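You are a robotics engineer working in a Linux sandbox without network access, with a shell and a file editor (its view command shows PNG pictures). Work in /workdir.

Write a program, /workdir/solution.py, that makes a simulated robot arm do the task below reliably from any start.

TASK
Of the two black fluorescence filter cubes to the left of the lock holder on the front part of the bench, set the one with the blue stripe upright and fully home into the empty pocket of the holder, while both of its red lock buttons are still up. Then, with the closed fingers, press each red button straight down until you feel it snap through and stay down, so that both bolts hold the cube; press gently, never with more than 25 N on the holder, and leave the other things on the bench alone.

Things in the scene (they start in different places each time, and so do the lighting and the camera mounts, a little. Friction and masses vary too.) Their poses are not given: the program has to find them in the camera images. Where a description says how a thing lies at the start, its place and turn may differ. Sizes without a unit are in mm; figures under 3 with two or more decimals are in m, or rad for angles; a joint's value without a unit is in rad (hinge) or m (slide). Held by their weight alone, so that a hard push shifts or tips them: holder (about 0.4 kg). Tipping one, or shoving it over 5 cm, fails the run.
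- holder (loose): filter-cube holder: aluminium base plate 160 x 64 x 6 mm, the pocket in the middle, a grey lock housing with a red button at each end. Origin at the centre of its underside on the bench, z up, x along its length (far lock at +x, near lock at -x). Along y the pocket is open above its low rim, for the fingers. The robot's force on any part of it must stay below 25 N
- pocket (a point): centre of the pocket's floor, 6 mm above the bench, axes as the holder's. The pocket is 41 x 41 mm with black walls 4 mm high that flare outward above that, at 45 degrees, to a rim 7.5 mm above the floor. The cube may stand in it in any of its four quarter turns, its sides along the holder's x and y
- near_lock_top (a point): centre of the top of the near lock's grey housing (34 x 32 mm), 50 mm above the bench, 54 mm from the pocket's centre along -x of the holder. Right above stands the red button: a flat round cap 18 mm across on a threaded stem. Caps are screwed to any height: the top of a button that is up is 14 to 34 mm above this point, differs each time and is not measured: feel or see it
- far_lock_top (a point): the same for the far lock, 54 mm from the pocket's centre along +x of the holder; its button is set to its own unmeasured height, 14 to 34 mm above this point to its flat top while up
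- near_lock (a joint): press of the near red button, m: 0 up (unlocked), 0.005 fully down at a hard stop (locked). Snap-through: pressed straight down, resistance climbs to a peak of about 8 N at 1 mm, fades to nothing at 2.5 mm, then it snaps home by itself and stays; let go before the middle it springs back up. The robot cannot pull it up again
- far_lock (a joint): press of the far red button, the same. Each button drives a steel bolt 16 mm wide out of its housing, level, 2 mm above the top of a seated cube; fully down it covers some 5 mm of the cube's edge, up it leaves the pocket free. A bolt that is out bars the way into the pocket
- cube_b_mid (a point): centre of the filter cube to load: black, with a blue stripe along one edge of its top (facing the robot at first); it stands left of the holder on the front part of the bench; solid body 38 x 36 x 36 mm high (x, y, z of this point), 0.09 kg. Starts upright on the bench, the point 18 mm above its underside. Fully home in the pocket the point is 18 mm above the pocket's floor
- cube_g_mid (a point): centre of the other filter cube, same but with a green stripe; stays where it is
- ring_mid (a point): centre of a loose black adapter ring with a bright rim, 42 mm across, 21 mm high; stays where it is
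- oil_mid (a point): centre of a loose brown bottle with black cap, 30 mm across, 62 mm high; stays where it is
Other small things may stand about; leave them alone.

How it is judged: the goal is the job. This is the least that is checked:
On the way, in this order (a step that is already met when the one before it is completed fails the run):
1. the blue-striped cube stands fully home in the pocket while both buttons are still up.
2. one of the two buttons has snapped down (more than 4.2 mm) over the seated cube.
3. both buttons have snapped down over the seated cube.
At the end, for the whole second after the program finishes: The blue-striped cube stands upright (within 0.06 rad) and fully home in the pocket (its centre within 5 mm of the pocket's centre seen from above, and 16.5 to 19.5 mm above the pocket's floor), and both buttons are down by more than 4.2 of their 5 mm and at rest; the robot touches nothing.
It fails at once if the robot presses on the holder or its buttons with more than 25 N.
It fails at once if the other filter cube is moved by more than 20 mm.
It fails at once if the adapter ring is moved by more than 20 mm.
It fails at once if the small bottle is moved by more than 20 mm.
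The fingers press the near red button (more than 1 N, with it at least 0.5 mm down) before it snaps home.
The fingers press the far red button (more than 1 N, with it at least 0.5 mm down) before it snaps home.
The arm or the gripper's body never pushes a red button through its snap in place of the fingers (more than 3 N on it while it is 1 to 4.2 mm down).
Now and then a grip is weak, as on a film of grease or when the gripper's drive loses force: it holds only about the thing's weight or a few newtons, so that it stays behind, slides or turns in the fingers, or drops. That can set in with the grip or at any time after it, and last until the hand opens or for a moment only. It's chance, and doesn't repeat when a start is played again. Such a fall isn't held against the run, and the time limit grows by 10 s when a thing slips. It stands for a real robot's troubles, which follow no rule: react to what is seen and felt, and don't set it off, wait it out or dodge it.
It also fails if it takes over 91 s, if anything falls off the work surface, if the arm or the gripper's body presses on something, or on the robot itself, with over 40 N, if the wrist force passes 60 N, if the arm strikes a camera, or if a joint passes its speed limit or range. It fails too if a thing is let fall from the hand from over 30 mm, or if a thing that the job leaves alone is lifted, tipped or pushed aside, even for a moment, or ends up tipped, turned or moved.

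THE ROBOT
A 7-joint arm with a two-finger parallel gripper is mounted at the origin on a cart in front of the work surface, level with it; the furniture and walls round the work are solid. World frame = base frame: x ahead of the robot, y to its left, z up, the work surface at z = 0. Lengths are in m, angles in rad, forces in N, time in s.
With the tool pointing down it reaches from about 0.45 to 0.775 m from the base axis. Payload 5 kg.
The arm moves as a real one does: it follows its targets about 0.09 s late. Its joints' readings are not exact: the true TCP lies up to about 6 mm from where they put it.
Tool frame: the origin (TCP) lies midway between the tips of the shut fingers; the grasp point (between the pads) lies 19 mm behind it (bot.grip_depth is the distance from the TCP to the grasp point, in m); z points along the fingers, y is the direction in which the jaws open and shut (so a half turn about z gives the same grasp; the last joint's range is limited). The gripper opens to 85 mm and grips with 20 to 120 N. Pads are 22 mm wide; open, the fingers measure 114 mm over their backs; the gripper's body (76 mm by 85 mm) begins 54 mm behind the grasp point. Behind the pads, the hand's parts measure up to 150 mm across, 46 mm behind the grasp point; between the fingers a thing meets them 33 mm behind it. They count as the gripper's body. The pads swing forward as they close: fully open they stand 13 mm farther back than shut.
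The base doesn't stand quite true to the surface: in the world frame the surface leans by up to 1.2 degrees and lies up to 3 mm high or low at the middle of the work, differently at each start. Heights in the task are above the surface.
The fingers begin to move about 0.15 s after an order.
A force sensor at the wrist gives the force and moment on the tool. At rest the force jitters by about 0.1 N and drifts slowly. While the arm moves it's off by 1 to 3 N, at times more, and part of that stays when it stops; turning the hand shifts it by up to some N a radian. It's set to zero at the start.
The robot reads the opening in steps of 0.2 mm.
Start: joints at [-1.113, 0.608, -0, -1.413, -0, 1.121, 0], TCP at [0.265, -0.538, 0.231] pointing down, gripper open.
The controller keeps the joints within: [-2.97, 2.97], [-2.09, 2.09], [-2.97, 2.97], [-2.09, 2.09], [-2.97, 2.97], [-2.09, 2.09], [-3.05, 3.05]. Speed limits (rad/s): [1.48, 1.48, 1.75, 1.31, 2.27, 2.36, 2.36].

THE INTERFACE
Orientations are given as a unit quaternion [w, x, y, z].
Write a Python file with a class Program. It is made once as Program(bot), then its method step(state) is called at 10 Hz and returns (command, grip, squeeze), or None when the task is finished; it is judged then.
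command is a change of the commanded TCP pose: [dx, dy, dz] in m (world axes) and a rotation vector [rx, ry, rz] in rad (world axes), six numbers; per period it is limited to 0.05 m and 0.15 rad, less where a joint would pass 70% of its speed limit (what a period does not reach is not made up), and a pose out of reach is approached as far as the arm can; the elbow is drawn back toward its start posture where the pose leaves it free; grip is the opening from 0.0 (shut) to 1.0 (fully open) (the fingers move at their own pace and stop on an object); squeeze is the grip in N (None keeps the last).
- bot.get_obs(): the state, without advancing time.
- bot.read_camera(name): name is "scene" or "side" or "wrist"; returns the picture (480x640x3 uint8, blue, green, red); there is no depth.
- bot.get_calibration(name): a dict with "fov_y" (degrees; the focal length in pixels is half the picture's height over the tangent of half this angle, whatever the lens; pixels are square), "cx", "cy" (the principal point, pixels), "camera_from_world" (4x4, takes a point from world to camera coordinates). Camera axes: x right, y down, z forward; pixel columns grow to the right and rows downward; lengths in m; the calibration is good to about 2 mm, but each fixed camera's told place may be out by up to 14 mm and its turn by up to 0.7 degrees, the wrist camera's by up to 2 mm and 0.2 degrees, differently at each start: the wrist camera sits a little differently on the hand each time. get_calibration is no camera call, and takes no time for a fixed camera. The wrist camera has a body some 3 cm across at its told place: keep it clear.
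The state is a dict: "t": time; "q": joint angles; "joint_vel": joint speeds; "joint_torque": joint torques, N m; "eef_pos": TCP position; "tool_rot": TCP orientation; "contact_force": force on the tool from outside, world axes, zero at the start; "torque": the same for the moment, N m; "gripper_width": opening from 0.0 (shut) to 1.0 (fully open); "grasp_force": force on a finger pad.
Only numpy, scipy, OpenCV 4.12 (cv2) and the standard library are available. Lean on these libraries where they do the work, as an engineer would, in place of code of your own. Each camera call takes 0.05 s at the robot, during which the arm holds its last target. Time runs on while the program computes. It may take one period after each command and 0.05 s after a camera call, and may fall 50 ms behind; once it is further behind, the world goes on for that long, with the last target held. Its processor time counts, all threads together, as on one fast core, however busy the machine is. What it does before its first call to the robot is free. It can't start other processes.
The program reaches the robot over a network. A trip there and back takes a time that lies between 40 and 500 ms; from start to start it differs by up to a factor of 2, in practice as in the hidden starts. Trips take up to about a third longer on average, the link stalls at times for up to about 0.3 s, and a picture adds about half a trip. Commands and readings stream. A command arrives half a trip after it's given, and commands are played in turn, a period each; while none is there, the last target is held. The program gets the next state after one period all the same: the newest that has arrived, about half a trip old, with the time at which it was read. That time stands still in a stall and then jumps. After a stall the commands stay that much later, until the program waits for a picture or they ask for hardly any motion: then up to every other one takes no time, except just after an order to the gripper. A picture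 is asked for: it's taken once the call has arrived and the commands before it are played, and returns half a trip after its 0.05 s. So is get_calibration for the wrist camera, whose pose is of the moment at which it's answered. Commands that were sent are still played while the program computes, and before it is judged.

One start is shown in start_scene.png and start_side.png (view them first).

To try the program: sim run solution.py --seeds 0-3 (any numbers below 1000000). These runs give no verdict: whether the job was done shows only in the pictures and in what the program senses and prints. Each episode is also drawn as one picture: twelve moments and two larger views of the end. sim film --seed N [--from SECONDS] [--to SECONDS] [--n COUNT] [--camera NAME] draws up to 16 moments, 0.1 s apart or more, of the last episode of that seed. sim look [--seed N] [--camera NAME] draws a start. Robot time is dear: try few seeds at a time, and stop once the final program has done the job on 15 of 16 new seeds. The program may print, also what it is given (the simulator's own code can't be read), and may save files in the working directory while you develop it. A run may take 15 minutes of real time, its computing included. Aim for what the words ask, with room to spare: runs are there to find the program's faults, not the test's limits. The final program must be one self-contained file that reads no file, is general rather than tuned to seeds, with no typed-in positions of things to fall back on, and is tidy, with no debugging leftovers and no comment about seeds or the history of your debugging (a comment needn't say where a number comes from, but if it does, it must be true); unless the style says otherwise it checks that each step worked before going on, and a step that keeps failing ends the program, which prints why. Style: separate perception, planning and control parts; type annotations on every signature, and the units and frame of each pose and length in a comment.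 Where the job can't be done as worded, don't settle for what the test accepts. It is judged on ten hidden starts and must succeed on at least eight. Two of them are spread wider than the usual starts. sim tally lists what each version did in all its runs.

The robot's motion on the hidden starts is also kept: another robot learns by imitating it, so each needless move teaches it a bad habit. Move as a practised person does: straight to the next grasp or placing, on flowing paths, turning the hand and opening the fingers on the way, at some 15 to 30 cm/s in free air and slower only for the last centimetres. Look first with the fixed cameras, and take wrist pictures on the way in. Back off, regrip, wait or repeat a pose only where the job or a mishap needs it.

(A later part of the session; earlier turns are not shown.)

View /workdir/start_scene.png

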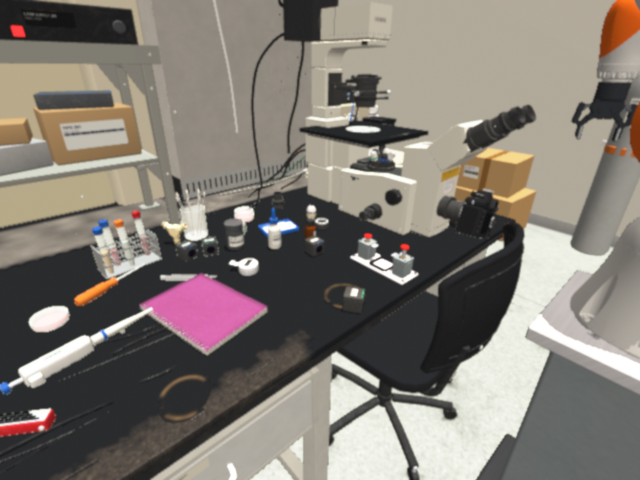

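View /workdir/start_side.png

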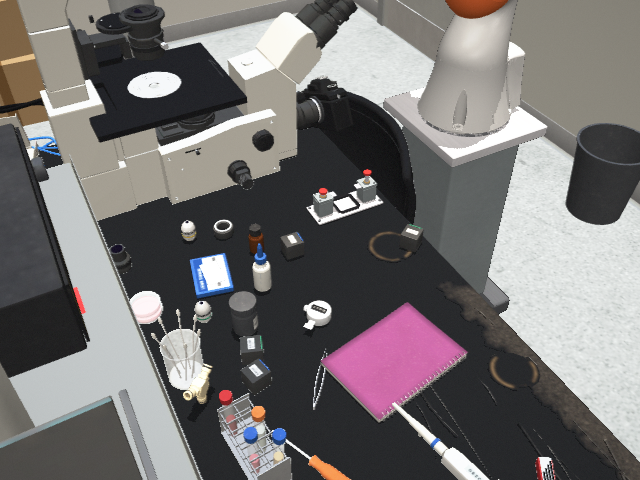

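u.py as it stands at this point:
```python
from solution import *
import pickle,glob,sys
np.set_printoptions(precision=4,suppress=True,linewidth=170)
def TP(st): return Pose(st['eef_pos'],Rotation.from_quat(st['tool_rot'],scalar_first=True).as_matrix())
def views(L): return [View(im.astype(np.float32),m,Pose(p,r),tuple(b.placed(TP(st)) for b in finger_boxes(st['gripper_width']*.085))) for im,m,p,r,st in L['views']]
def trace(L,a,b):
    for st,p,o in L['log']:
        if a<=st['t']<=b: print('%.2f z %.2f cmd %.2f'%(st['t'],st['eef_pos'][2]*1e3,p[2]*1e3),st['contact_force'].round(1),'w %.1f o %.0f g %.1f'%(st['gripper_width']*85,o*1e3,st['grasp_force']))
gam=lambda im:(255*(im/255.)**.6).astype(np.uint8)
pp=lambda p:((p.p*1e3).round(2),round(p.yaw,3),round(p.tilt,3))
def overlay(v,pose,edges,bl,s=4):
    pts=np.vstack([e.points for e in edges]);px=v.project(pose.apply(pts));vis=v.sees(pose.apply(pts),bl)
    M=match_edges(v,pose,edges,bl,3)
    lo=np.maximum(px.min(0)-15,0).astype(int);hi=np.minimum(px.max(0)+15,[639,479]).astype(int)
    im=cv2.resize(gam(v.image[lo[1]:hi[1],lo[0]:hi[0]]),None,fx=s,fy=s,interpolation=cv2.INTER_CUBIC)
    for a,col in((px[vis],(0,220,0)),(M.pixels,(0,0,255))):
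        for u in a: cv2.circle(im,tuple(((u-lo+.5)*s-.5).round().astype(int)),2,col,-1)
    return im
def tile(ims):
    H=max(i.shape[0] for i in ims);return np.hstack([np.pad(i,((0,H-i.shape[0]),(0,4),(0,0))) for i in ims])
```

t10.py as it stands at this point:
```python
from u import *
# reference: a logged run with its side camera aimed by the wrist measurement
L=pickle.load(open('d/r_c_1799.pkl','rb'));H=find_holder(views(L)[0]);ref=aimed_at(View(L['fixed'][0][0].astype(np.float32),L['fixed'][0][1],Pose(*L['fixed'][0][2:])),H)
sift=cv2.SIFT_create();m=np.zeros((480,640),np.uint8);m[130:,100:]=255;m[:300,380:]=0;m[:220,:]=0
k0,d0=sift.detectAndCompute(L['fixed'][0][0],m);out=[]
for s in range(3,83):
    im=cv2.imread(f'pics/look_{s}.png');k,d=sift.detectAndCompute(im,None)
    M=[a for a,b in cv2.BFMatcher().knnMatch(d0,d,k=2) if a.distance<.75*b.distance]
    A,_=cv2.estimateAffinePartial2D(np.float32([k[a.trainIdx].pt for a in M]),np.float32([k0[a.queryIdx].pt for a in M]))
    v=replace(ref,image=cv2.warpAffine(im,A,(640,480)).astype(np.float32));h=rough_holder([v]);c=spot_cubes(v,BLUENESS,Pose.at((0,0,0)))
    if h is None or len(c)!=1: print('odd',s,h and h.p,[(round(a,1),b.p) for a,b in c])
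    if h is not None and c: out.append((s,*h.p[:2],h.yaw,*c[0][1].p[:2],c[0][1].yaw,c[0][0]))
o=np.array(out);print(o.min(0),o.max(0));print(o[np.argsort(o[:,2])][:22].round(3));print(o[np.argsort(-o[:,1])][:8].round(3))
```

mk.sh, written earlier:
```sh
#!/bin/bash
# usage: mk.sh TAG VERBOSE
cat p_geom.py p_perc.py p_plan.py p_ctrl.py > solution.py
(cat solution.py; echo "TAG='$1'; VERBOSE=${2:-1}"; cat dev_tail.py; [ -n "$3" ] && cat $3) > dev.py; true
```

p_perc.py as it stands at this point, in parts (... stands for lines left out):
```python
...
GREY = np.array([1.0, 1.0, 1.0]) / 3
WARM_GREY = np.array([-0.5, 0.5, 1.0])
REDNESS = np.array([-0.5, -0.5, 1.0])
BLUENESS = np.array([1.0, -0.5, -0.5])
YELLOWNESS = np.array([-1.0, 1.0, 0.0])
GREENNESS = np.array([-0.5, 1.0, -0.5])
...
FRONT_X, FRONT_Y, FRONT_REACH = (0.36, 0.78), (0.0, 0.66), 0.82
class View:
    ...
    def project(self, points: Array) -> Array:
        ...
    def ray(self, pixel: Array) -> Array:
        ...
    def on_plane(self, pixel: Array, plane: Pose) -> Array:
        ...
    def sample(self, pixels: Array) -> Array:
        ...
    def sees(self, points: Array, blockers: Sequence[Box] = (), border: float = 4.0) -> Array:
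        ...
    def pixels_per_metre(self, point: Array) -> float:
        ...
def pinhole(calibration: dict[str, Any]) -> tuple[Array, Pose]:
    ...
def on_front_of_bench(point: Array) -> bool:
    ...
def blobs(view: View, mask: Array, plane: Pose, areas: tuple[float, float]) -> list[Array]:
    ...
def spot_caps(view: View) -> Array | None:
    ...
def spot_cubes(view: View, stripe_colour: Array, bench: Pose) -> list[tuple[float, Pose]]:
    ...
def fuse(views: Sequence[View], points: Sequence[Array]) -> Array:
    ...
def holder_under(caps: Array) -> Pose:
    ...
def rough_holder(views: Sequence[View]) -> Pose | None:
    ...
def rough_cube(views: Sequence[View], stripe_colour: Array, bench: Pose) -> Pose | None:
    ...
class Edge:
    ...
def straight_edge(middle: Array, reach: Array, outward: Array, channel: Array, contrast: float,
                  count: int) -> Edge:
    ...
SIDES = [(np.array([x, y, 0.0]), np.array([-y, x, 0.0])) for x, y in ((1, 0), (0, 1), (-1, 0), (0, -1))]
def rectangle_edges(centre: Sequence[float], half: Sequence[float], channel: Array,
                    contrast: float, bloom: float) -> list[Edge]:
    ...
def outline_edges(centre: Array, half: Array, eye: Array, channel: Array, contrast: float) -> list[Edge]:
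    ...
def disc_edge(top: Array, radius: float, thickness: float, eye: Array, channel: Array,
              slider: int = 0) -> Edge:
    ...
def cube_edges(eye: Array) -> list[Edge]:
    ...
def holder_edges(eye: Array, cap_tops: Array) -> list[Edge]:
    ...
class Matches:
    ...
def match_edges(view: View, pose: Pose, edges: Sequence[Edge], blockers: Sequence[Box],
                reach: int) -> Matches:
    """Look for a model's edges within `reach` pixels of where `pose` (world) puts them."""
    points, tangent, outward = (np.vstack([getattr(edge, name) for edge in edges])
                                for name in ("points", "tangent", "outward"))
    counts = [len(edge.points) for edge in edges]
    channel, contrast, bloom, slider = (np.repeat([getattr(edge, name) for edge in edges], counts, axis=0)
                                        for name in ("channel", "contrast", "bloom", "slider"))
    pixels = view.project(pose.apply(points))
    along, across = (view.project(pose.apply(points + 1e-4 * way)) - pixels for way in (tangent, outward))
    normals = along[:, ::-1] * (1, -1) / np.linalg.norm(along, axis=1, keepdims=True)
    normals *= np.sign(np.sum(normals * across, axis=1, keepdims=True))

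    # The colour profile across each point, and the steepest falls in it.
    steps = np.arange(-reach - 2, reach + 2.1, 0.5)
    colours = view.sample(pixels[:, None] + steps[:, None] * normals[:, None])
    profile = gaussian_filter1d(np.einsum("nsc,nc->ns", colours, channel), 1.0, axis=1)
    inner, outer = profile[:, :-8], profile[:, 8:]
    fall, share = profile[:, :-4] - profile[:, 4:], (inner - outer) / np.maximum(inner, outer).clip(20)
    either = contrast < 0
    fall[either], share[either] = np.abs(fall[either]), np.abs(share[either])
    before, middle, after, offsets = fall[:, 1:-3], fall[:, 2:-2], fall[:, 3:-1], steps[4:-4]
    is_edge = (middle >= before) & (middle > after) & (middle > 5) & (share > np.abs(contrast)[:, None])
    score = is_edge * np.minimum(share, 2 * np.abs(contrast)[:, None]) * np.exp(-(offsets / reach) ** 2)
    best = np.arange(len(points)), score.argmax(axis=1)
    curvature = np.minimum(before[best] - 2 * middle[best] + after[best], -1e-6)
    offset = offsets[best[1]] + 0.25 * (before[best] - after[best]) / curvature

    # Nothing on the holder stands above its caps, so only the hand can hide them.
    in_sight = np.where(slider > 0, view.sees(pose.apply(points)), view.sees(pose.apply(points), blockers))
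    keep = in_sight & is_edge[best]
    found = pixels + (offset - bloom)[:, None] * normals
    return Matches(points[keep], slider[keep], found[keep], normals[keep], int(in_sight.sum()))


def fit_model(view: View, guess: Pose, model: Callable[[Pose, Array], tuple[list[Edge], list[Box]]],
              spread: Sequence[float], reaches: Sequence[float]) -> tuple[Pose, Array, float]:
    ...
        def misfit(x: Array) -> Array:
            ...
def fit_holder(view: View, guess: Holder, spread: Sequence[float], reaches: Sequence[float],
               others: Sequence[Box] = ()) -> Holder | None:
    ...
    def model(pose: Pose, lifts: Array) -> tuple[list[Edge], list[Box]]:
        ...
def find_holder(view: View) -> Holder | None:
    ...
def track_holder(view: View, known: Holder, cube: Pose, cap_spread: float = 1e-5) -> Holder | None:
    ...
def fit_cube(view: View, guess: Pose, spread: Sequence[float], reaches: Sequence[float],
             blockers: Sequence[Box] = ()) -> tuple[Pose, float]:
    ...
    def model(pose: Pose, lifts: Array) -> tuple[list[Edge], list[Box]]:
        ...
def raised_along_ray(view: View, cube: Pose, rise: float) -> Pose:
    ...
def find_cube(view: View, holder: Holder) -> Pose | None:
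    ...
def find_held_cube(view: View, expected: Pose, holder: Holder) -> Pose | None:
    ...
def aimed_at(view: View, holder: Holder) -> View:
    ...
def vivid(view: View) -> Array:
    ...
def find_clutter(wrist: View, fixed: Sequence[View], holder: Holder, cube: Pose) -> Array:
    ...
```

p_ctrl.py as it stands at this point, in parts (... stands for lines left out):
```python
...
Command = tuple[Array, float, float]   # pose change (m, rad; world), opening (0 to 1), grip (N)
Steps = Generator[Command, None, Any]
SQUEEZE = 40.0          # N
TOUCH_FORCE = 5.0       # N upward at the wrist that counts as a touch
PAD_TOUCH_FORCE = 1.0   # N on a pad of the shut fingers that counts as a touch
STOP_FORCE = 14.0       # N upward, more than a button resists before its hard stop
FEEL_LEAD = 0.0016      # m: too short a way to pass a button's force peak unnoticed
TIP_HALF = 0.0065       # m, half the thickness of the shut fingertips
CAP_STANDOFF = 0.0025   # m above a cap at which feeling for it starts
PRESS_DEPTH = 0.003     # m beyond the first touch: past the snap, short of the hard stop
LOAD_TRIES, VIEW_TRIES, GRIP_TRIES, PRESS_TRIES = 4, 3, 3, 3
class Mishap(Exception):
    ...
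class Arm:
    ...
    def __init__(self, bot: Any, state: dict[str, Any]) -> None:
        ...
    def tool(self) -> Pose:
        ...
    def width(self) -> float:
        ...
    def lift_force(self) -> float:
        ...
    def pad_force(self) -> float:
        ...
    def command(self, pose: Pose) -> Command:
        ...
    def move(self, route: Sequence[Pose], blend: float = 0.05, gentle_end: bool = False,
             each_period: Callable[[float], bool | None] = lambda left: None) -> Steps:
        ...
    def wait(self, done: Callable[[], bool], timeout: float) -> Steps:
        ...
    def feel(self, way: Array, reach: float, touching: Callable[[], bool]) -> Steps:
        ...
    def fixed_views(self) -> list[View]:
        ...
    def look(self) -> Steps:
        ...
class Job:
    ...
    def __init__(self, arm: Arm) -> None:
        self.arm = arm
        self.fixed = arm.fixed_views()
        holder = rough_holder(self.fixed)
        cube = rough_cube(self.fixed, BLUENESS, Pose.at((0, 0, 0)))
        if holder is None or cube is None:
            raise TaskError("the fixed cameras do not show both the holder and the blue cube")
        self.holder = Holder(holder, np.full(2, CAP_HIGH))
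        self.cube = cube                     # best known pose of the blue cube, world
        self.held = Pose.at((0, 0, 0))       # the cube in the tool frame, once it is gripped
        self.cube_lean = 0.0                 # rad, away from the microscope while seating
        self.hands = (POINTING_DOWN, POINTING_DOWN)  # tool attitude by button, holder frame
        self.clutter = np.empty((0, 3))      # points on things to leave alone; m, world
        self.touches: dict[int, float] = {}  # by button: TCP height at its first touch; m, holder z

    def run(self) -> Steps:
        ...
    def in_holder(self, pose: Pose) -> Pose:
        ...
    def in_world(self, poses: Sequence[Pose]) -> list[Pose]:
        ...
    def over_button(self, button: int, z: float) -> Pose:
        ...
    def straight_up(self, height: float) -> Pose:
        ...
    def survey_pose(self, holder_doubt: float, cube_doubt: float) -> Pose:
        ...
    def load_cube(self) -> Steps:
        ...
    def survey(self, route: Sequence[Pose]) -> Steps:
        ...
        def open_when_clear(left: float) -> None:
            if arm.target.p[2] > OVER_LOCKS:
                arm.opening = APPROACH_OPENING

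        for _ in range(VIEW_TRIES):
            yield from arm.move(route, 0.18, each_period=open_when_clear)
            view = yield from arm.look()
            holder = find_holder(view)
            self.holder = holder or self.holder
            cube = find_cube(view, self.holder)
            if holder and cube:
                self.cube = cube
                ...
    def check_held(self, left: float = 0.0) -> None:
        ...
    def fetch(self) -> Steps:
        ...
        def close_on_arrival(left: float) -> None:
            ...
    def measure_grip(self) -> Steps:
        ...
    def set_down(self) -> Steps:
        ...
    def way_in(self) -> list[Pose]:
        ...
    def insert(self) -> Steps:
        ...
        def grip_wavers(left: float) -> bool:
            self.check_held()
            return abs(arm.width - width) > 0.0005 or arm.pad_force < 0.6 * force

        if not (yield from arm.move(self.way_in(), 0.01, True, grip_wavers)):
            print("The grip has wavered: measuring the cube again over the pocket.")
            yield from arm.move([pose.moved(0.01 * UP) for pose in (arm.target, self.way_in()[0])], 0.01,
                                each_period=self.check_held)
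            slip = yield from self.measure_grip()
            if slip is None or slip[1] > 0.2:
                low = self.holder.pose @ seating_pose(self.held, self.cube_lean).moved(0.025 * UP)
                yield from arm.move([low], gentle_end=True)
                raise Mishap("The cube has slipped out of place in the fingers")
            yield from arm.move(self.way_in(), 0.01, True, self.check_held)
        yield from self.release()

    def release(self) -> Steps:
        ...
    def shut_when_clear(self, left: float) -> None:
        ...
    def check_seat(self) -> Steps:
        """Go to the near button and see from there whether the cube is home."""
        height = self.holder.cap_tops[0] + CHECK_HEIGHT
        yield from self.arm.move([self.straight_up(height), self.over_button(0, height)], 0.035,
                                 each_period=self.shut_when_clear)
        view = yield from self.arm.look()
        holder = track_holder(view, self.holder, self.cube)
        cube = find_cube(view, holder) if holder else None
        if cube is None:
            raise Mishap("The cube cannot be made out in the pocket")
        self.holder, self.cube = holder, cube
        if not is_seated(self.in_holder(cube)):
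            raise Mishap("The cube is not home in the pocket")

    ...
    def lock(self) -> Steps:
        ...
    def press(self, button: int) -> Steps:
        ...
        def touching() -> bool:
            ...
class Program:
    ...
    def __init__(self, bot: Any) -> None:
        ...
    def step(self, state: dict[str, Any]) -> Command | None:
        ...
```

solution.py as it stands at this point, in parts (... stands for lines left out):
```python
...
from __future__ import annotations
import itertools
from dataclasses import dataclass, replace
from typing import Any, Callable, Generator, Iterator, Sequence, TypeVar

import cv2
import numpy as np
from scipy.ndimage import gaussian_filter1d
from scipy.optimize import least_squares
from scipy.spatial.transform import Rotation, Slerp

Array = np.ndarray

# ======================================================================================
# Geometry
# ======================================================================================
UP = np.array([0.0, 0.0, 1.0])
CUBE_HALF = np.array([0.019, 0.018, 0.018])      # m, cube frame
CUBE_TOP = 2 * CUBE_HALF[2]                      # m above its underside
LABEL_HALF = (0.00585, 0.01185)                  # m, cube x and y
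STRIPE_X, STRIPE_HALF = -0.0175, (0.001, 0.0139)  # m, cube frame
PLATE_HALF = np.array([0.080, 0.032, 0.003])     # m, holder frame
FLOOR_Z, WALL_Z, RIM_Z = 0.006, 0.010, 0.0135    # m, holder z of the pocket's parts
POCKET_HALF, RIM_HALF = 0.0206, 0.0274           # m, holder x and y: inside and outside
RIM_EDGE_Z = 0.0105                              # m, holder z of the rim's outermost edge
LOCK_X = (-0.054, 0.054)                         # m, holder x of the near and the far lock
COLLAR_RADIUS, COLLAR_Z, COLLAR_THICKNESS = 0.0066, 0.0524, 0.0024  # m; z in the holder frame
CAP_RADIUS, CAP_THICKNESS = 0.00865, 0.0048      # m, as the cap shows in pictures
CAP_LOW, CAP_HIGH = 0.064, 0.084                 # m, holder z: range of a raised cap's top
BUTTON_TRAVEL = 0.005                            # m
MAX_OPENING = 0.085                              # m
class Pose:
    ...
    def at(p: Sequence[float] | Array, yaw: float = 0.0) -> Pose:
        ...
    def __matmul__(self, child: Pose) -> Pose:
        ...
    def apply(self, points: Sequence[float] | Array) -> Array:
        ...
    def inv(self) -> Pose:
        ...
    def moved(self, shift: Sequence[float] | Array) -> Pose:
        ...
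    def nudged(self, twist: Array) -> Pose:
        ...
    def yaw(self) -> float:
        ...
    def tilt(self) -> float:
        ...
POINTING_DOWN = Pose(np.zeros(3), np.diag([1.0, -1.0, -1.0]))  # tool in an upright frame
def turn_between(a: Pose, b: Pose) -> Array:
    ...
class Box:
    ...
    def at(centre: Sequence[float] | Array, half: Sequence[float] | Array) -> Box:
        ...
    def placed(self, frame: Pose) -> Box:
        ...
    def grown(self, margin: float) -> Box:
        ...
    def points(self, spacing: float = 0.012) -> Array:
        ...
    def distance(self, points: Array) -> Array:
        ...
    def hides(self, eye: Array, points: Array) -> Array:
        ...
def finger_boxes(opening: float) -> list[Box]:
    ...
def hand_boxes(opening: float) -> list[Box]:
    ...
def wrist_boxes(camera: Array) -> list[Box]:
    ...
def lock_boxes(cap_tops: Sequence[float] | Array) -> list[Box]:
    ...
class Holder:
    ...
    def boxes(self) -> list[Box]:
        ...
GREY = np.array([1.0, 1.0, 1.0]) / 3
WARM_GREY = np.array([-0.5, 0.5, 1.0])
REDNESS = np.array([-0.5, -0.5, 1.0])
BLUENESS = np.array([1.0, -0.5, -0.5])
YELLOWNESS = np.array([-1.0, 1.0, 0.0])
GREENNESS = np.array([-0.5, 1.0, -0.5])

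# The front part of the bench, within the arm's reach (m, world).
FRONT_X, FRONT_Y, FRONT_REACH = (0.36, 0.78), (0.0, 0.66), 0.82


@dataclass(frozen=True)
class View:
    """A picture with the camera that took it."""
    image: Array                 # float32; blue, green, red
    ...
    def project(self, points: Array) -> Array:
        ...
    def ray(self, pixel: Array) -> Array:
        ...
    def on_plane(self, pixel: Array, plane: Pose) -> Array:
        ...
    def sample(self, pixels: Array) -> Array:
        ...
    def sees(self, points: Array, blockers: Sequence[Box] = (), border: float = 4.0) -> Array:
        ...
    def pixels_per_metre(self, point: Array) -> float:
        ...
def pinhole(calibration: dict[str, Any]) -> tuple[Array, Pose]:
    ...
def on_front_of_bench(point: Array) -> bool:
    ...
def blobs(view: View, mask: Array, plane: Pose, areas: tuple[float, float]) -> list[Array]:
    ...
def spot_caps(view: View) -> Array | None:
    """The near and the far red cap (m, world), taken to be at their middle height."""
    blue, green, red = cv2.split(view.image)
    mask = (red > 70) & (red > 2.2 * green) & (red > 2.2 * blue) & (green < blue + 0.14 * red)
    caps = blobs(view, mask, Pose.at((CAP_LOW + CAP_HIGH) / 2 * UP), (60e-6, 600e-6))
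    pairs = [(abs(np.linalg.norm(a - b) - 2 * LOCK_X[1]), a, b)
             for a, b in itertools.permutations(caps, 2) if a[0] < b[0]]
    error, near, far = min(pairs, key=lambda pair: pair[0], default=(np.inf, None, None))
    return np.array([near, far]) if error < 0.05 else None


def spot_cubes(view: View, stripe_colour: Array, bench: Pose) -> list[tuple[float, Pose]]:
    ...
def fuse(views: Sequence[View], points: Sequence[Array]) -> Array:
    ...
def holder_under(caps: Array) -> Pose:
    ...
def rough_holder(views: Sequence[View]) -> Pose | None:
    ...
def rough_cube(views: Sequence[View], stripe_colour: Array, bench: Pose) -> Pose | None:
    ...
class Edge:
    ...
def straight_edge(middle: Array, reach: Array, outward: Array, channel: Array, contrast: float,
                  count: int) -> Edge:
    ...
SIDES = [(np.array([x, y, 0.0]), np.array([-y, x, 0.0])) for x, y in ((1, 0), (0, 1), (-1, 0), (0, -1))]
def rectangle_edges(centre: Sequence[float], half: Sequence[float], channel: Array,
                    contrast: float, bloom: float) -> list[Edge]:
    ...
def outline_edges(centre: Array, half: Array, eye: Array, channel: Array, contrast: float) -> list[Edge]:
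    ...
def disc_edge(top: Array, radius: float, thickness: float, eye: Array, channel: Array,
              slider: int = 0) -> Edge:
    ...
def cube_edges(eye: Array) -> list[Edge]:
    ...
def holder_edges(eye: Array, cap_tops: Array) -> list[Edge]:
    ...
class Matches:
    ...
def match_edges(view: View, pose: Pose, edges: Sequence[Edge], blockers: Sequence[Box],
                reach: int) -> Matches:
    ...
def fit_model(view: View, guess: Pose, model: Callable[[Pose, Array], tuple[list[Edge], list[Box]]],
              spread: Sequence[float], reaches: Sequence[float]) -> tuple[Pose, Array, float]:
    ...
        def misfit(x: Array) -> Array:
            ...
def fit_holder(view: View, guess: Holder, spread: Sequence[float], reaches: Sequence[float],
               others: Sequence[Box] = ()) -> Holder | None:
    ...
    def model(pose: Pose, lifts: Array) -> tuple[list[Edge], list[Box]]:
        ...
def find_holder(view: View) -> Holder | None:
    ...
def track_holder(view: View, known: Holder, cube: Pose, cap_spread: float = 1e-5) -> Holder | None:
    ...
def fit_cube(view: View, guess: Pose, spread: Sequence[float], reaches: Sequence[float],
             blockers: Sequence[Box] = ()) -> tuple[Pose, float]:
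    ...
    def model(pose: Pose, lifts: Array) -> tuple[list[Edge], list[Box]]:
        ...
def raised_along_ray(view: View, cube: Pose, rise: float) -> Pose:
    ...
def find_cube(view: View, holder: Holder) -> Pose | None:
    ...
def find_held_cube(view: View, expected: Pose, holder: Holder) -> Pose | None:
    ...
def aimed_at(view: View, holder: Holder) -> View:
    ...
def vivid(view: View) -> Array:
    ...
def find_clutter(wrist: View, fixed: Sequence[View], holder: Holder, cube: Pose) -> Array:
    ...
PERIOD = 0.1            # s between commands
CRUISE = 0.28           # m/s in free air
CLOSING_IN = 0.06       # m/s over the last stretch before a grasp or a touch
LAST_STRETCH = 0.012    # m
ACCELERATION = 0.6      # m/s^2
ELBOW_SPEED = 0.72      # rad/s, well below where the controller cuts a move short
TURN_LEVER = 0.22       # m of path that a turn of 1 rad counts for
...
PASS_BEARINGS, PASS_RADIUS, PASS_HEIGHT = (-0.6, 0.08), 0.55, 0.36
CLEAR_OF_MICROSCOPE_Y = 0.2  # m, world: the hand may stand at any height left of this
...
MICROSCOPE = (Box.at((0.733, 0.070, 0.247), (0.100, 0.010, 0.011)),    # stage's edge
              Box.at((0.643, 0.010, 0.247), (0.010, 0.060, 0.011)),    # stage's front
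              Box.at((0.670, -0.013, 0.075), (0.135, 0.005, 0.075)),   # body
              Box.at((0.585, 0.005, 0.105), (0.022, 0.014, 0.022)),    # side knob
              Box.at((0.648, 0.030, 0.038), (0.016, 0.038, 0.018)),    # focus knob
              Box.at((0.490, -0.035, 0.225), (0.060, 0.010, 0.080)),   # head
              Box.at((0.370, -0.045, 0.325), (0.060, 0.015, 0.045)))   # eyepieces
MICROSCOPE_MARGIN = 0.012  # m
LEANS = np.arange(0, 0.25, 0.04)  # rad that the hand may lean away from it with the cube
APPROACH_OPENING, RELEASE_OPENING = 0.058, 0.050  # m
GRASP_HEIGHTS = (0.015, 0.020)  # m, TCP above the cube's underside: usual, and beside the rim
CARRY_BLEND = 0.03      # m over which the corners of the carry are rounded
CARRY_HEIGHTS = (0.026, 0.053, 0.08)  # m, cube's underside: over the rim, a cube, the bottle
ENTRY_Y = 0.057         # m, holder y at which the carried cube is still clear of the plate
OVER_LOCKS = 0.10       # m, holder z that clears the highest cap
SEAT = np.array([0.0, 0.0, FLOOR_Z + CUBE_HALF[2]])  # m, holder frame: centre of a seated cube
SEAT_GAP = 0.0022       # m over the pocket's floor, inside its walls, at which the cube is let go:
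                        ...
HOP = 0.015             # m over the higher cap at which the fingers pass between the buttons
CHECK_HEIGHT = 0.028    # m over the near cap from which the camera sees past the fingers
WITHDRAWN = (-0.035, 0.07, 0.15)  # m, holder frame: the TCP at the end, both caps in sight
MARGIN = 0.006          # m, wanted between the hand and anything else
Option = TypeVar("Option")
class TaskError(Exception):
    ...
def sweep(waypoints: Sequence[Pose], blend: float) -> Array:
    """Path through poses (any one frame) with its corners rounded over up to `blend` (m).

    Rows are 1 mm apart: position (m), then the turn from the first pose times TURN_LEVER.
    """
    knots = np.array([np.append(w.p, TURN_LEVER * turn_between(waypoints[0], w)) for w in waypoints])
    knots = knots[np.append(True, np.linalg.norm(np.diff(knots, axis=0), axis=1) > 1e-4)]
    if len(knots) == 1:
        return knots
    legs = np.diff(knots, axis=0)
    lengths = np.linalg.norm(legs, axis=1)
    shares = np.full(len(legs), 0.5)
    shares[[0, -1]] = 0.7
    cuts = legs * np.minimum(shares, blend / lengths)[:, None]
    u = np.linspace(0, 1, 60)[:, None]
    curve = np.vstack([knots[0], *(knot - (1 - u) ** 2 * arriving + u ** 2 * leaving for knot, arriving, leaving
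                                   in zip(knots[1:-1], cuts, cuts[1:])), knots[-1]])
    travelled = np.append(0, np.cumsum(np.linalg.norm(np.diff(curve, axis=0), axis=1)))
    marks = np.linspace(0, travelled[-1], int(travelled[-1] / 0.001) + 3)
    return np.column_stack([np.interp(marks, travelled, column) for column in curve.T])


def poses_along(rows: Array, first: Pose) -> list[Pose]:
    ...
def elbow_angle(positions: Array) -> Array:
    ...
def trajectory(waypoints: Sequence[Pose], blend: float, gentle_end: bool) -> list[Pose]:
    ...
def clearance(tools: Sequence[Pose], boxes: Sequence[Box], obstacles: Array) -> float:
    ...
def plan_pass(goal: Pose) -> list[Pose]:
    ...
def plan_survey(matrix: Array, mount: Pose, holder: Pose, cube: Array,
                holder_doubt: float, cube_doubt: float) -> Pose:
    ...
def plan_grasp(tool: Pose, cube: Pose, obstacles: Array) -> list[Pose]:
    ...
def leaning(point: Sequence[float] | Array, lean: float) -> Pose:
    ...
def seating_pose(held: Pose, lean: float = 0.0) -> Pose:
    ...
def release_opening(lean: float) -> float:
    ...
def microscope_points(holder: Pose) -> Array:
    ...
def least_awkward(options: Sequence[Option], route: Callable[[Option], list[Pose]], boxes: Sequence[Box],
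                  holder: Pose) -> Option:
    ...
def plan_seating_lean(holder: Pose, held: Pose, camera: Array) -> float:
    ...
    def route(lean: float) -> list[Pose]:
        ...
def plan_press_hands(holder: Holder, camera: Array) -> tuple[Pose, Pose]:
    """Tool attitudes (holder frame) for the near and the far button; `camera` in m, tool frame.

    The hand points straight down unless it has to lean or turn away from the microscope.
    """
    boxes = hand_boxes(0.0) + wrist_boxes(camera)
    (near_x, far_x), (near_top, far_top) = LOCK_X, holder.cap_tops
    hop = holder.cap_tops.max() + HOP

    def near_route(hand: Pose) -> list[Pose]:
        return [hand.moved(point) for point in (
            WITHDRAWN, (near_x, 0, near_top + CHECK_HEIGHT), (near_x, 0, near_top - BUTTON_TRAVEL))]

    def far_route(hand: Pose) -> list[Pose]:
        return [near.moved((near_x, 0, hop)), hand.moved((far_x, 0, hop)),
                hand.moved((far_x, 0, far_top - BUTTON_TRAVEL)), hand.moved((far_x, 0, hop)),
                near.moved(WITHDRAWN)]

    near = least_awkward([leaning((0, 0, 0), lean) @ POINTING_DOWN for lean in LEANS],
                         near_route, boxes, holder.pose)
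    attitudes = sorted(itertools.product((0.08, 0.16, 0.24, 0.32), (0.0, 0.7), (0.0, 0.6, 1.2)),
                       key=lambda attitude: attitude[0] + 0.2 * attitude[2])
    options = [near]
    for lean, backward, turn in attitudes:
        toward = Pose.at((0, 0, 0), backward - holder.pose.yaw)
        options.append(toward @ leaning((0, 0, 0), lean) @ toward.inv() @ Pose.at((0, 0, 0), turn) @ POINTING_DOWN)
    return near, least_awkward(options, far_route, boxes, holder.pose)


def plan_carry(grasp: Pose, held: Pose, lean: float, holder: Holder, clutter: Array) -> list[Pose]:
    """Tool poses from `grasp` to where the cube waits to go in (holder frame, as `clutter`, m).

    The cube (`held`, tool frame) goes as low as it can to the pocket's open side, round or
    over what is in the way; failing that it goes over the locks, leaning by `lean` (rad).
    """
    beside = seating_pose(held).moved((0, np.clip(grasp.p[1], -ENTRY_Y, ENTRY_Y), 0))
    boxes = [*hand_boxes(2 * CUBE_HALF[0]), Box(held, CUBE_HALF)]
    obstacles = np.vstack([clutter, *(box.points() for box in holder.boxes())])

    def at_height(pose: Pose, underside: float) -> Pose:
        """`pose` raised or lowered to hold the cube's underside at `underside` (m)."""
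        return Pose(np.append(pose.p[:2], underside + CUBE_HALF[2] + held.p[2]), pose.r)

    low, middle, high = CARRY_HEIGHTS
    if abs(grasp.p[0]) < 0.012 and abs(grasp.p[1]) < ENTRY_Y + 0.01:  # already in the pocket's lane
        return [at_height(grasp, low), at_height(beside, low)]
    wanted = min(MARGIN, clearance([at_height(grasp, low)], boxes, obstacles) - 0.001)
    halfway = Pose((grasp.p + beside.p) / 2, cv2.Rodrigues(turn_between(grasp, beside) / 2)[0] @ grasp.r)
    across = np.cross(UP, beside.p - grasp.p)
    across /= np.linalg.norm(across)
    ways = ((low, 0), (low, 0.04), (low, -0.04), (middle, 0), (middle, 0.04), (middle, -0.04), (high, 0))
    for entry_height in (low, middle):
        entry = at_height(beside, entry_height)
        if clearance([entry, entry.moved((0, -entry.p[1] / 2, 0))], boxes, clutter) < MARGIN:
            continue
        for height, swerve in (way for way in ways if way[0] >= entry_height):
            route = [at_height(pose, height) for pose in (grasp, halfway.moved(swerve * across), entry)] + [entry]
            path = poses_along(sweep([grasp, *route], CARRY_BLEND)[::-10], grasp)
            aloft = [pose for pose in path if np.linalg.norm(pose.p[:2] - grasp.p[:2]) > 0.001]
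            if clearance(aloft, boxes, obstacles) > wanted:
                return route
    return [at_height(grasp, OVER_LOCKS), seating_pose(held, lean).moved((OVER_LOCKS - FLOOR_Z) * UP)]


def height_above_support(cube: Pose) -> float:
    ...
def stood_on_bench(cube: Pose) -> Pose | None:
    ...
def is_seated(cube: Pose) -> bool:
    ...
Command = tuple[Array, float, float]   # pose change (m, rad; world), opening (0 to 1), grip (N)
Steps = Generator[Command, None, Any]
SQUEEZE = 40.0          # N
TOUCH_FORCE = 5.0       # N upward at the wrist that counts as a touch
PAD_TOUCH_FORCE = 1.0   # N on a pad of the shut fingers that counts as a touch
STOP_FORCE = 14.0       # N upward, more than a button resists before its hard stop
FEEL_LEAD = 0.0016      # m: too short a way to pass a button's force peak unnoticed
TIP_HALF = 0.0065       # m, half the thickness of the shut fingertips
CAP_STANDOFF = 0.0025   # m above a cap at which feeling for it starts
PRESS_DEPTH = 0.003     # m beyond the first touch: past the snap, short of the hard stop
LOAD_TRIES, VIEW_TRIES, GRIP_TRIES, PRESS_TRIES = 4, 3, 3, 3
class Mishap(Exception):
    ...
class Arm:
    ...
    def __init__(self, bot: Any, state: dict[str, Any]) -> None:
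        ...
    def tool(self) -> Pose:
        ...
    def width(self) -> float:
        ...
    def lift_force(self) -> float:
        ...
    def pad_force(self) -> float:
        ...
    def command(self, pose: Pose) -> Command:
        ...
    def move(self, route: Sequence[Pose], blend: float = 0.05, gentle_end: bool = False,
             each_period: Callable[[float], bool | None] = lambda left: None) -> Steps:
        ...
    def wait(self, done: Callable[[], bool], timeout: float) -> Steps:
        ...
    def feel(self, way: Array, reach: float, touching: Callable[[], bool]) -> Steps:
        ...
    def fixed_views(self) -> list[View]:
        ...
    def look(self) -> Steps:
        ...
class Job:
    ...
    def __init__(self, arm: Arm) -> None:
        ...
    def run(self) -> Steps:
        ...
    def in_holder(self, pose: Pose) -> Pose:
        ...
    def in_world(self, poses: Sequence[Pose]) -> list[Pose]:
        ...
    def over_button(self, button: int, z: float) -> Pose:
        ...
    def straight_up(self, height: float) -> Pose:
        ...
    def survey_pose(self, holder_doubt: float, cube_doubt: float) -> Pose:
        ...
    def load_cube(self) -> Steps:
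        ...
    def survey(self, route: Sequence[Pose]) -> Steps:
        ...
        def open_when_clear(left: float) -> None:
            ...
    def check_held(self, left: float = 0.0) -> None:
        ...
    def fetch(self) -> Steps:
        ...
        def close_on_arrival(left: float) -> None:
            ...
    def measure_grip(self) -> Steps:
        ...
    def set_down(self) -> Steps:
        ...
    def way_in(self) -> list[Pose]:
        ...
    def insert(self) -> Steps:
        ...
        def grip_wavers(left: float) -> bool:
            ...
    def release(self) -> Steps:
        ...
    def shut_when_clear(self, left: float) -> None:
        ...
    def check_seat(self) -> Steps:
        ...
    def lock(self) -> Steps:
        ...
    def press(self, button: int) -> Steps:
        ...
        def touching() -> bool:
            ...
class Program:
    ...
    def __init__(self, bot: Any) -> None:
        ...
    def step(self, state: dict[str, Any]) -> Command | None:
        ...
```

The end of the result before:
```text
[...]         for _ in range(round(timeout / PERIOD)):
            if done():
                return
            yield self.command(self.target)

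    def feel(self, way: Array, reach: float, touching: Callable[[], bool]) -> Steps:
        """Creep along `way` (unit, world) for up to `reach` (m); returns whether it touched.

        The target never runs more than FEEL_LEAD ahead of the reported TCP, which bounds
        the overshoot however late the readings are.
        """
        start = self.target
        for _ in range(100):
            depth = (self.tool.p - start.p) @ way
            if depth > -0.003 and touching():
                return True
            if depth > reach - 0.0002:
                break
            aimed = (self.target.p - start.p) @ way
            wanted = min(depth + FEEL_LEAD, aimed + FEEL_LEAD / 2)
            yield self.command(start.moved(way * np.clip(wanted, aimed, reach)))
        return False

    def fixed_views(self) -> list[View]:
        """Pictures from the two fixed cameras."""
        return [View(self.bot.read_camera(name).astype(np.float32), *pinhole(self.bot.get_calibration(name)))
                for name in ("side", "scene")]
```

```bash
cd /workdir; python3 - <<'E'
s=open('p_geom.py').read();s=s.replace('Rotation, Slerp','Rotation');open('p_geom.py','w').write(s)
s=open('p_perc.py').read()
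s=s.replace('FRONT_REACH = (0.36, 0.78)','FRONT_REACH = (0.32, 0.78)')
s=s.replace('mask = (red > 70) & (red > 2.2 * green) & (red > 2.2 * blue) & (green < blue + 0.14 * red)','mask = (red - green > np.maximum(50, 0.42 * red)) & (np.abs(green - blue) < 0.14 * red)')
open('p_perc.py','w').write(s)
s=open('p_plan.py').read()
s=s.replace('''        options.append(toward @ leaning((0, 0, 0), lean) @ toward.inv() @ Pose.at((0, 0, 0), turn) @ POINTING_DOWN)''','''        tipped = toward @ leaning((0, 0, 0), lean) @ toward.inv()
        options.append(tipped @ Pose.at((0, 0, 0), turn) @ POINTING_DOWN)''')
s=s.replace('''    attitudes = sorted(''','''    # Lean, how far its direction swings from the left toward the robot, and turn; all rad.
    attitudes = sorted(''')
s=s.replace('''            route = [at_height(pose, height) for pose in (grasp, halfway.moved(swerve * across), entry)] + [entry]
''','''            via = halfway.moved(swerve * across)
            route = [at_height(grasp, height), at_height(via, height), at_height(entry, height), entry]
''')
s=s.replace('''    ways = ((low, 0)''','''    # Height of the cube's underside and sideways swerve (m), in order of preference.
    ways = ((low, 0)''')
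s=s.replace('''    curve = np.vstack([knots[0], *(knot - (1 - u) ** 2 * arriving + u ** 2 * leaving for knot, arriving, leaving
                                   in zip(knots[1:-1], cuts, cuts[1:])), knots[-1]])''','''    corners = [knot - (1 - u) ** 2 * arriving + u ** 2 * leaving
               for knot, arriving, leaving in zip(knots[1:-1], cuts, cuts[1:])]
    curve = np.vstack([knots[0], *corners, knots[-1]])''')
open('p_plan.py','w').write(s)
E
./mk.sh g 0; python3 -m pyflakes solution.py; python3 - <<'E'
from u import *
for f in sorted(glob.glob('d/r_[cdefW]_*')):
    L=pickle.load(open(f,'rb'));v=views(L)[0];fx=[View(im.astype(np.float32),m,Pose(p,r)) for im,m,p,r in L['fixed']]
    H=find_holder(v);C=find_cube(v,H);c=v.sample(v.project(H.pose.apply([[x,0,t] for x,t in zip(LOCK_X,H.cap_tops)]))[None])[0]
    h=rough_holder(fx);rc=rough_cube(fx,BLUENESS,Pose.at((0,0,0)))
    print(f,(1-c[:,1]/c[:,2]).round(2),[spot_caps(x) is not None for x in fx],((h.p-H.pose.p)[:2]*1e3).round(),((rc.p-C.p)[:2]*1e3).round(),[len(spot_cubes(x,BLUENESS,Pose.at((0,0,0)))) for x in fx])
E
python3 t10.py | head -3
```

```text
d/r_W_3692.pkl [0.83 0.78] [True, True] [-7. -7.] [-8.  1.] [1, 1]
d/r_W_3693.pkl [0.74 0.74] [True, True] [11.  2.] [6. 1.] [1, 1]
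d/r_c_1797.pkl [0.78 0.76] [True, True] [ 6. 19.] [ 5. 10.] [1, 1]
d/r_c_1798.pkl [0.83 0.73] [True, True] [ 6. -4.] [3. 1.] [1, 1]
d/r_c_1799.pkl [0.73 0.76] [True, True] [6. 9.] [0. 2.] [1, 1]
d/r_c_1800.pkl [0.87 0.75] [True, True] [-3.  3.] [-4.  2.] [1, 1]
d/r_d_1954.pkl [0.8  0.81] [True, True] [3. 8.] [-1. 14.] [1, 1]
d/r_d_1955.pkl [0.85 0.84] [True, True] [ 4. -2.] [ 1. -5.] [1, 1]
d/r_d_1956.pkl [0.83 0.84] [True, True] [13. -3.] [ 8. -4.] [1, 1]
d/r_d_1957.pkl [0.77 0.76] [True, True] [0. 9.] [-1.  7.] [1, 1]
d/r_d_1986.pkl [0.81 0.76] [True, True] [  2. -11.] [-2.  0.] [1, 1]
d/r_d_1994.pkl [0.83 0.78] [True, True] [-7. -7.] [-8.  1.] [1, 1]
d/r_d_1997.pkl [0.82 0.73] [True, True] [11. -1.] [10.  4.] [1, 1]
d/r_d_2005.pkl [0.7  0.58] [True, True] [-13.   6.] [-13.   5.] [1, 1]
d/r_f_3336.pkl [0.83 0.84] [True, True] [-3.  5.] [-6.  0.] [1, 1]
d/r_f_3337.pkl [0.75 0.76] [True, True] [  8. -11.] [  3. -14.] [1, 1]
d/r_f_3339.pkl [0.83 0.8 ] [True, True] [10. 11.] [9. 6.] [1, 1]
d/r_f_3340.pkl [0.85 0.83] [True, True] [ 1. -4.] [-2. -6.] [1, 1]
[ 3.      0.463   0.0825 -0.373   0.3921  0.2316 -0.8378 11.7871] [82.      0.6579  0.2596  0.4505  0.6187  0.4546  0.8378 31.3101]
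[[ 5.     0.49   0.083 -0.234  0.587  0.283  0.    23.019]
 [45.     0.517  0.095  0.45   0.524  0.279 -0.209 24.536]
```

```bash
cd /workdir; sim run solution.py --seeds 2000-2007
```

```text
seed 2000: ran (22.18 s, 0.17 s of it while the program computed)
  peaks (forces smoothed over 0.04 s; joint_speed as a share of its limit): {'wrist_N': 9.33, 'joint_speed': 0.53}
  printed:
    The cube cannot be made out in the pocket.
    Done: the cube is home and both buttons are down.
seed 2001: ran (19.3 s, 0.1 s of it while the program computed)
  peaks (forces smoothed over 0.04 s; joint_speed as a share of its limit): {'wrist_N': 8.21, 'joint_speed': 0.53}
  printed:
    Done: the cube is home and both buttons are down.
seed 2002: ran (20.14 s, 0.13 s of it while the program computed)
  peaks (forces smoothed over 0.04 s; joint_speed as a share of its limit): {'wrist_N': 8.1, 'joint_speed': 0.52}
  printed:
    Done: the cube is home and both buttons are down.
seed 2003: ran (18.73 s, 0.06 s of it while the program computed)
  peaks (forces smoothed over 0.04 s; joint_speed as a share of its limit): {'wrist_N': 8.17, 'joint_speed': 0.53}
  printed:
    Done: the cube is home and both buttons are down.
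seed 2004: ran (17.64 s, 0.17 s of it while the program computed)
  peaks (forces smoothed over 0.04 s; joint_speed as a share of its limit): {'wrist_N': 8.13, 'joint_speed': 0.54}
  printed:
    Done: the cube is home and both buttons are down.
seed 2005: ran (20.47 s, 0.12 s of it while the program computed)
  peaks (forces smoothed over 0.04 s; joint_speed as a share of its limit): {'wrist_N': 8.17, 'joint_speed': 0.49}
  printed:
    Done: the cube is home and both buttons are down.
seed 2006: ran (18.5 s, 0.17 s of it while the program computed)
  peaks (forces smoothed over 0.04 s; joint_speed as a share of its limit): {'wrist_N': 10.04, 'joint_speed': 0.46}
  printed:
    Done: the cube is home and both buttons are down.
seed 2007: ran (19.82 s, 0.17 s of it while the program computed)
  peaks (forces smoothed over 0.04 s; joint_speed as a share of its limit): {'wrist_N': 11.37, 'joint_speed': 0.5}
  printed:
    Done: the cube is home and both buttons are down.
seed 2000 drawn, picture: /workdir/pics/film_49_2000.png
seed 2001 drawn, picture: /workdir/pics/film_49_2001.png
seed 2002 drawn, picture: /workdir/pics/film_49_2002.png
seed 2003 drawn, picture: /workdir/pics/film_49_2003.png
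seed 2004 drawn, picture: /workdir/pics/film_49_2004.png
seed 2005 drawn, picture: /workdir/pics/film_49_2005.png
seed 2006 drawn, picture: /workdir/pics/film_49_2006.png
seed 2007 drawn, picture: /workdir/pics/film_49_2007.png
8 run
```

```bash
cd /workdir; ./mk.sh h 1; sim run dev.py --seeds 2000 | cut -c1-160; python3 - <<'E'
from u import *
L=pickle.load(open(glob.glob('d/r_h_*')[0],'rb'));vs=views(L);H=find_holder(vs[0]);v=vs[2]
c=H.pose@Pose.at(SEAT);print(spot_cubes(v,BLUENESS,H.pose))
cv2.imwrite('d/a.png',tile([v.image.astype(np.uint8),overlay(v,H.pose,holder_edges(H.pose.inv().apply(v.pose.p),H.cap_tops),[],2)]))
E
```

View /workdir/d/a.png

```text
seed 2000: ran (22.28 s, 0.15 s of it while the program computed)
  peaks (forces smoothed over 0.04 s; joint_speed as a share of its limit): {'wrist_N': 9.33, 'joint_speed': 0.58}
  printed:
    The cube cannot be made out in the pocket.
    Done: the cube is home and both buttons are down.
    d/r_h_3971.pkl
    0.0 plan_survey [551.2 207.9 285. ] yaw 0.300 tilt 3.142 H [589.1 131.4   0. ] yaw -0.071 tilt 0.000 C [0.4732 0.2645 0.018 ]
    4.7 fit_model [580.5 133.6  10.5] yaw -0.002 tilt 0.011 lifts [-6.3  6.1] share 0.89 moved [-0.1  2.2 10.5] yaw 0.036 tilt 0.011
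    4.7 fit_model [465.7 265.6  26.9] yaw -0.181 tilt 0.011 lifts [] share 0.76 moved [ 0.  -0.7 -0.2] yaw -0.039 tilt 0.000
    4.7 least_awkward [0. 0. 0.] yaw 0.000 tilt 3.142 room 0.030 H [580.5 133.6  10.5] yaw -0.002 tilt 0.011
    4.7 least_awkward [0. 0. 0.] yaw 0.000 tilt 3.062 room 0.019 H [580.5 133.6  10.5] yaw -0.002 tilt 0.011
    4.7 is_seated False [-115.   131.6   17.8] yaw -0.179 tilt 0.000
    4.7 plan_grasp [-115.   131.6   14.8] yaw -0.179 tilt 3.141 room 0.030
    6.8 least_awkward 0.0 room 0.015 H [580.5 133.6  10.5] yaw -0.002 tilt 0.011
    6.8 plan_carry [(-115, 132, 41), (-58, 94, 41), (0, 57, 41), (0, 57, 41)]
    8.6 fit_model [580.6 191.4  53.2] yaw -0.003 tilt 0.010 lifts [] share 0.87 moved [ 0.1  0.4 -0.7] yaw -0.001 tilt 0.003
    8.6 fit_model [581.3 134.8  10.7] yaw -0.001 tilt 0.011 lifts [0. 0.] share 0.73 moved [0.9 1.2 0.2] yaw 0.001 tilt 0.000
    11.4 fit_model [581.6 134.2  10.9] yaw -0.002 tilt 0.011 lifts [-0.  0.] share 0.39 moved [ 0.3 -0.6  0.2] yaw -0.001 tilt 0.001
    11.4 plan_survey [561.3 207.4 235. ] yaw 0.000 tilt 3.142 H [581.3 134.8  10.7] yaw -0.001 tilt 0.011 C [0.5814 0.14   0.0526]
    13.0 fit_model [580.4 134.1  10.7] yaw -0.002 tilt 0.010 lifts [-6.3  5.8] share 0.76 moved [ 0.6  2.1 10.7] yaw 0.035 tilt 0.010
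    13.0 fit_model [579.9 134.2  33.6] yaw 0.000 tilt 0.010 lifts [] share 0.86 moved [-0.1 -1.5 -1.1] yaw -0.068 tilt 0.000
    13.0 fit_model [580.4 135.8  35.9] yaw -0.006 tilt 0.046 lifts [] share 0.76 moved [-0.3 -1.  -2.7] yaw -0.073 tilt 0.056
    13.0 least_awkward [0. 0. 0.] yaw 0.000 tilt 3.142 room 0.030 H [580.4 134.1  10.7] yaw -0.002 tilt 0.010
    13.0 least_awkward [0. 0. 0.] yaw 0.000 tilt 3.062 room 0.020 H [580.4 134.1  10.7] yaw -0.002 tilt 0.010
    13.0 is_seated True [-0.5 -0.1 22.9] yaw 0.002 tilt 0.000
    16.1 feel True depth 3.14 F 3.1 dt 1.5
    16.6 press 0 True depth vs vision 3.6 caps [0.0677 0.0798]
    18.9 feel True depth 2.7 F 3.5 dt 1.1
    19.4 press 1 True depth vs vision 3.3 caps [0.0677 0.0798]
    20.6 fit_model [580.6 134.1   9.8] yaw -0.003 tilt 0.010 lifts [-4.1 -4.6] share 0.81 moved [ 0.2  0.1 -0.9] yaw -0.002 tilt 0.000
seed 2000 drawn, picture: /workdir/pics/film_50_2000.png
1 run
[(6.177107367672038, Pose(p=array([0.5794, 0.1326, 0.0285]), r=array([[ 0.9974,  0.0721,  0.    ],
       [-0.0721,  0.9973,  0.0106],
       [ 0.0008, -0.0106,  0.9999]])))]
```

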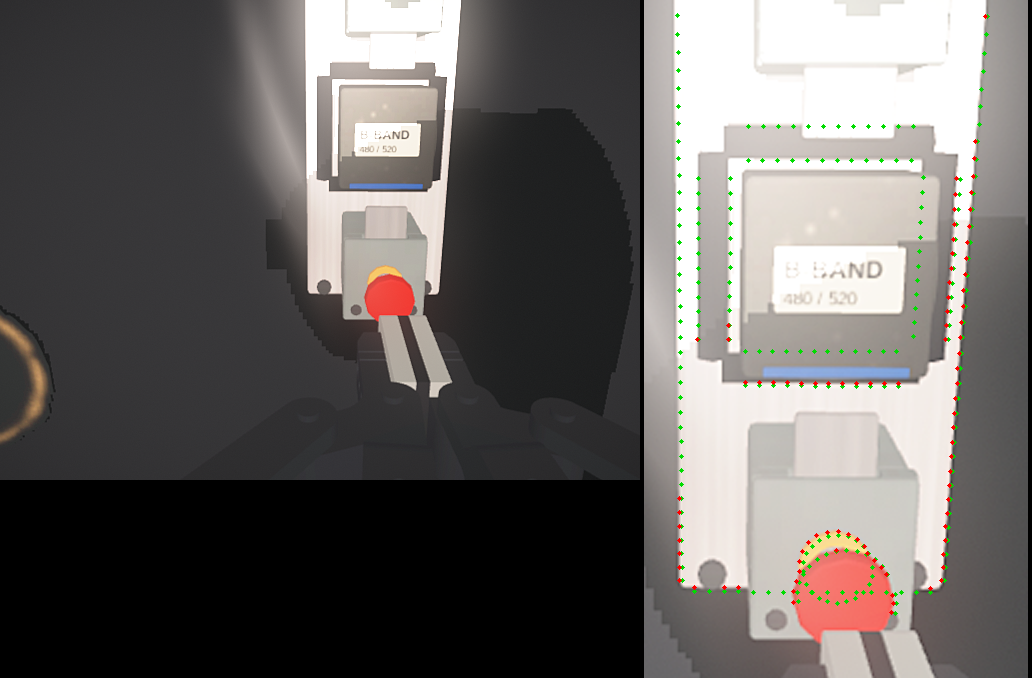

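```bash
cd /workdir; cat > t11.py <<'E'
from u import *
import solution as S
f0=S.fit_model;last=[]
def g(*a):
    r=f0(*a);last.append(r[2]);return r
S.fit_model=g;out={}
for f in sorted(glob.glob('d/r_[cdfh]_*')):
    L=pickle.load(open(f,'rb'));vs=views(L);last.clear();H=find_holder(vs[0]);C=find_cube(vs[0],H);sh=last[:2]
    T=TP(L['views'][1][4]);cands=[find_held_cube(vs[1],T@POINTING_DOWN@Pose.at((0,0,.003),y),H) for y in(0,-np.pi/2,np.pi/2)];c=next(x for x in cands if x)
    last.clear();H1=track_holder(vs[1],H,c);H2=track_holder(vs[2],H1,H.pose@Pose.at(SEAT)) or H1;c2=find_cube(vs[2],H2);sh+=last[:3];last.clear();H3=track_holder(vs[-1],H2,c2,.005)
    out[f]=np.r_[H.pose.p,H.cap_tops,C.p,(H1.pose.inv()@c).p,(H2.pose.inv()@c2).p]*1e3,np.array(sh+last),(H.cap_tops-H3.cap_tops)*1e3
if sys.argv[1]=='a':pickle.dump(out,open('d/base.pk','wb'))
else:
    B=pickle.load(open('d/base.pk','rb'))
    for f in out:print(f,(out[f][0]-B[f][0]).round(1),B[f][1].round(2),out[f][1].round(2),out[f][2].round(1))
E
python3 t11.py a; python3 - <<'E'
s=open('p_perc.py').read()
s=s.replace('''    is_edge = (middle >= before) & (middle > after) & (middle > 5) & (share > np.abs(contrast)[:, None])
''','''    needed = np.where(inner > 245, 0.15, np.abs(contrast)[:, None])  # glare veils what borders on white
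    is_edge = (middle >= before) & (middle > after) & (middle > 5) & (share > needed)
''')
open('p_perc.py','w').write(s)
s=open('p_ctrl.py').read()
s=s.replace('''            yield from arm.move(self.way_in(), 0.01, True, self.check_held)
        yield from self.release()
''','''            yield from arm.move(self.way_in(), 0.01, True, self.check_held)
        self.cube = arm.target @ self.held
        yield from self.release()
''')
s=s.replace('''        holder = track_holder(view, self.holder, self.cube)
        cube = find_cube(view, holder) if holder else None
''','''        self.holder = track_holder(view, self.holder, self.cube) or self.holder
        cube = find_cube(view, self.holder)
''').replace("        self.holder, self.cube = holder, cube\n        if not is_seated","        self.cube = cube\n        if not is_seated")
open('p_ctrl.py','w').write(s)
E
./mk.sh i 0; python3 t11.py b
```

```text
d/r_c_1797.pkl [0. 0. 0. 0. 0. 0. 0. 0. 0. 0. 0. 0. 0. 0.] [0.81 0.77 0.68 0.78 0.8  0.86] [0.81 0.77 0.68 0.78 0.8  0.86] [5.  4.5]
d/r_c_1798.pkl [0. 0. 0. 0. 0. 0. 0. 0. 0. 0. 0. 0. 0. 0.] [0.9  0.66 0.72 0.79 0.84 0.86] [0.9  0.66 0.72 0.79 0.84 0.86] [4.7 4.5]
d/r_c_1799.pkl [0. 0. 0. 0. 0. 0. 0. 0. 0. 0. 0. 0. 0. 0.] [0.78 0.66 0.73 0.75 0.78 0.79] [0.78 0.66 0.73 0.75 0.78 0.79] [5.7 6.1]
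d/r_c_1800.pkl [0. 0. 0. 0. 0. 0. 0. 0. 0. 0. 0. 0. 0. 0.] [0.85 0.82 0.75 0.76 0.83 0.84] [0.85 0.82 0.75 0.76 0.83 0.84] [5.5 6.3]
d/r_d_1954.pkl [ 0.  0.  0.  0.  0.  0.  0.  0.  0.  0.  0. -0. -0. -0.] [0.78 0.78 0.76 0.83 0.84 0.85] [0.78 0.78 0.76 0.83 0.84 0.85] [4.7 4.9]
d/r_d_1955.pkl [-0. -0. -0.  0.  0.  0. -0.  0. -0. -0.  0. -0. -0. -0.] [0.84 0.76 0.73 0.73 0.8  0.86] [0.84 0.76 0.73 0.73 0.81 0.86] [5.  5.2]
d/r_d_1956.pkl [0. 0. 0. 0. 0. 0. 0. 0. 0. 0. 0. 0. 0. 0.] [0.86 0.84 0.69 0.7  0.86 0.79] [0.86 0.84 0.69 0.7  0.86 0.79] [5.  5.5]
d/r_d_1957.pkl [ 0.  0.  0.  0.  0.  0.  0.  0.  0.  0.  0.  0. -0.  0.] [0.85 0.87 0.75 0.75 0.87 0.87] [0.85 0.87 0.75 0.75 0.87 0.87] [5.  5.3]
d/r_d_1986.pkl [0. 0. 0. 0. 0. 0. 0. 0. 0. 0. 0. 0. 0. 0.] [0.84 0.71 0.73 0.77 0.89 0.85] [0.84 0.71 0.73 0.77 0.89 0.85] [5.3 5.8]
d/r_d_1994.pkl [0. 0. 0. 0. 0. 0. 0. 0. 0. 0. 0. 0. 0. 0.] [0.88 0.87 0.74 0.79 0.88 0.84] [0.88 0.87 0.74 0.79 0.88 0.84] [4.5 4.3]
d/r_d_1997.pkl [0. 0. 0. 0. 0. 0. 0. 0. 0. 0. 0. 0. 0. 0.] [0.9  0.84 0.76 0.83 0.88 0.84] [0.9  0.84 0.76 0.83 0.88 0.84] [4.6 4.4]
d/r_d_2005.pkl [0. 0. 0. 0. 0. 0. 0. 0. 0. 0. 0. 0. 0. 0.] [0.85 0.84 0.58 0.78 0.78 0.87] [0.85 0.84 0.58 0.78 0.78 0.87] [5.1 4.8]
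d/r_f_3336.pkl [0. 0. 0. 0. 0. 0. 0. 0. 0. 0. 0. 0. 0. 0.] [0.9  0.83 0.71 0.8  0.83 0.87] [0.9  0.83 0.71 0.8  0.83 0.87] [4.5 4.9]
d/r_f_3337.pkl [0. 0. 0. 0. 0. 0. 0. 0. 0. 0. 0. 0. 0. 0.] [0.84 0.87 0.71 0.8  0.78 0.87] [0.84 0.87 0.71 0.8  0.78 0.87] [4.8 4.9]
d/r_f_3339.pkl [-0.  -0.  -0.  -0.  -0.   0.  -0.   0.1 -0.   0.  -0.   0.   0.   0. ] [0.77 0.8  0.77 0.85 0.83 0.79] [0.78 0.79 0.77 0.85 0.83 0.79] [4.7 4.6]
d/r_f_3340.pkl [0. 0. 0. 0. 0. 0. 0. 0. 0. 0. 0. 0. 0. 0.] [0.83 0.89 0.74 0.7  0.83 0.77] [0.83 0.89 0.74 0.7  0.83 0.77] [5.  4.9]
d/r_h_3971.pkl [0.  0.  0.  0.  0.  0.  0.  0.  0.  0.  0.  0.6 0.8 0.7] [0.89 0.76 0.73 0.32 0.68 0.84] [0.89 0.76 0.73 0.61 0.76 0.85] [3.9 4.8]
```

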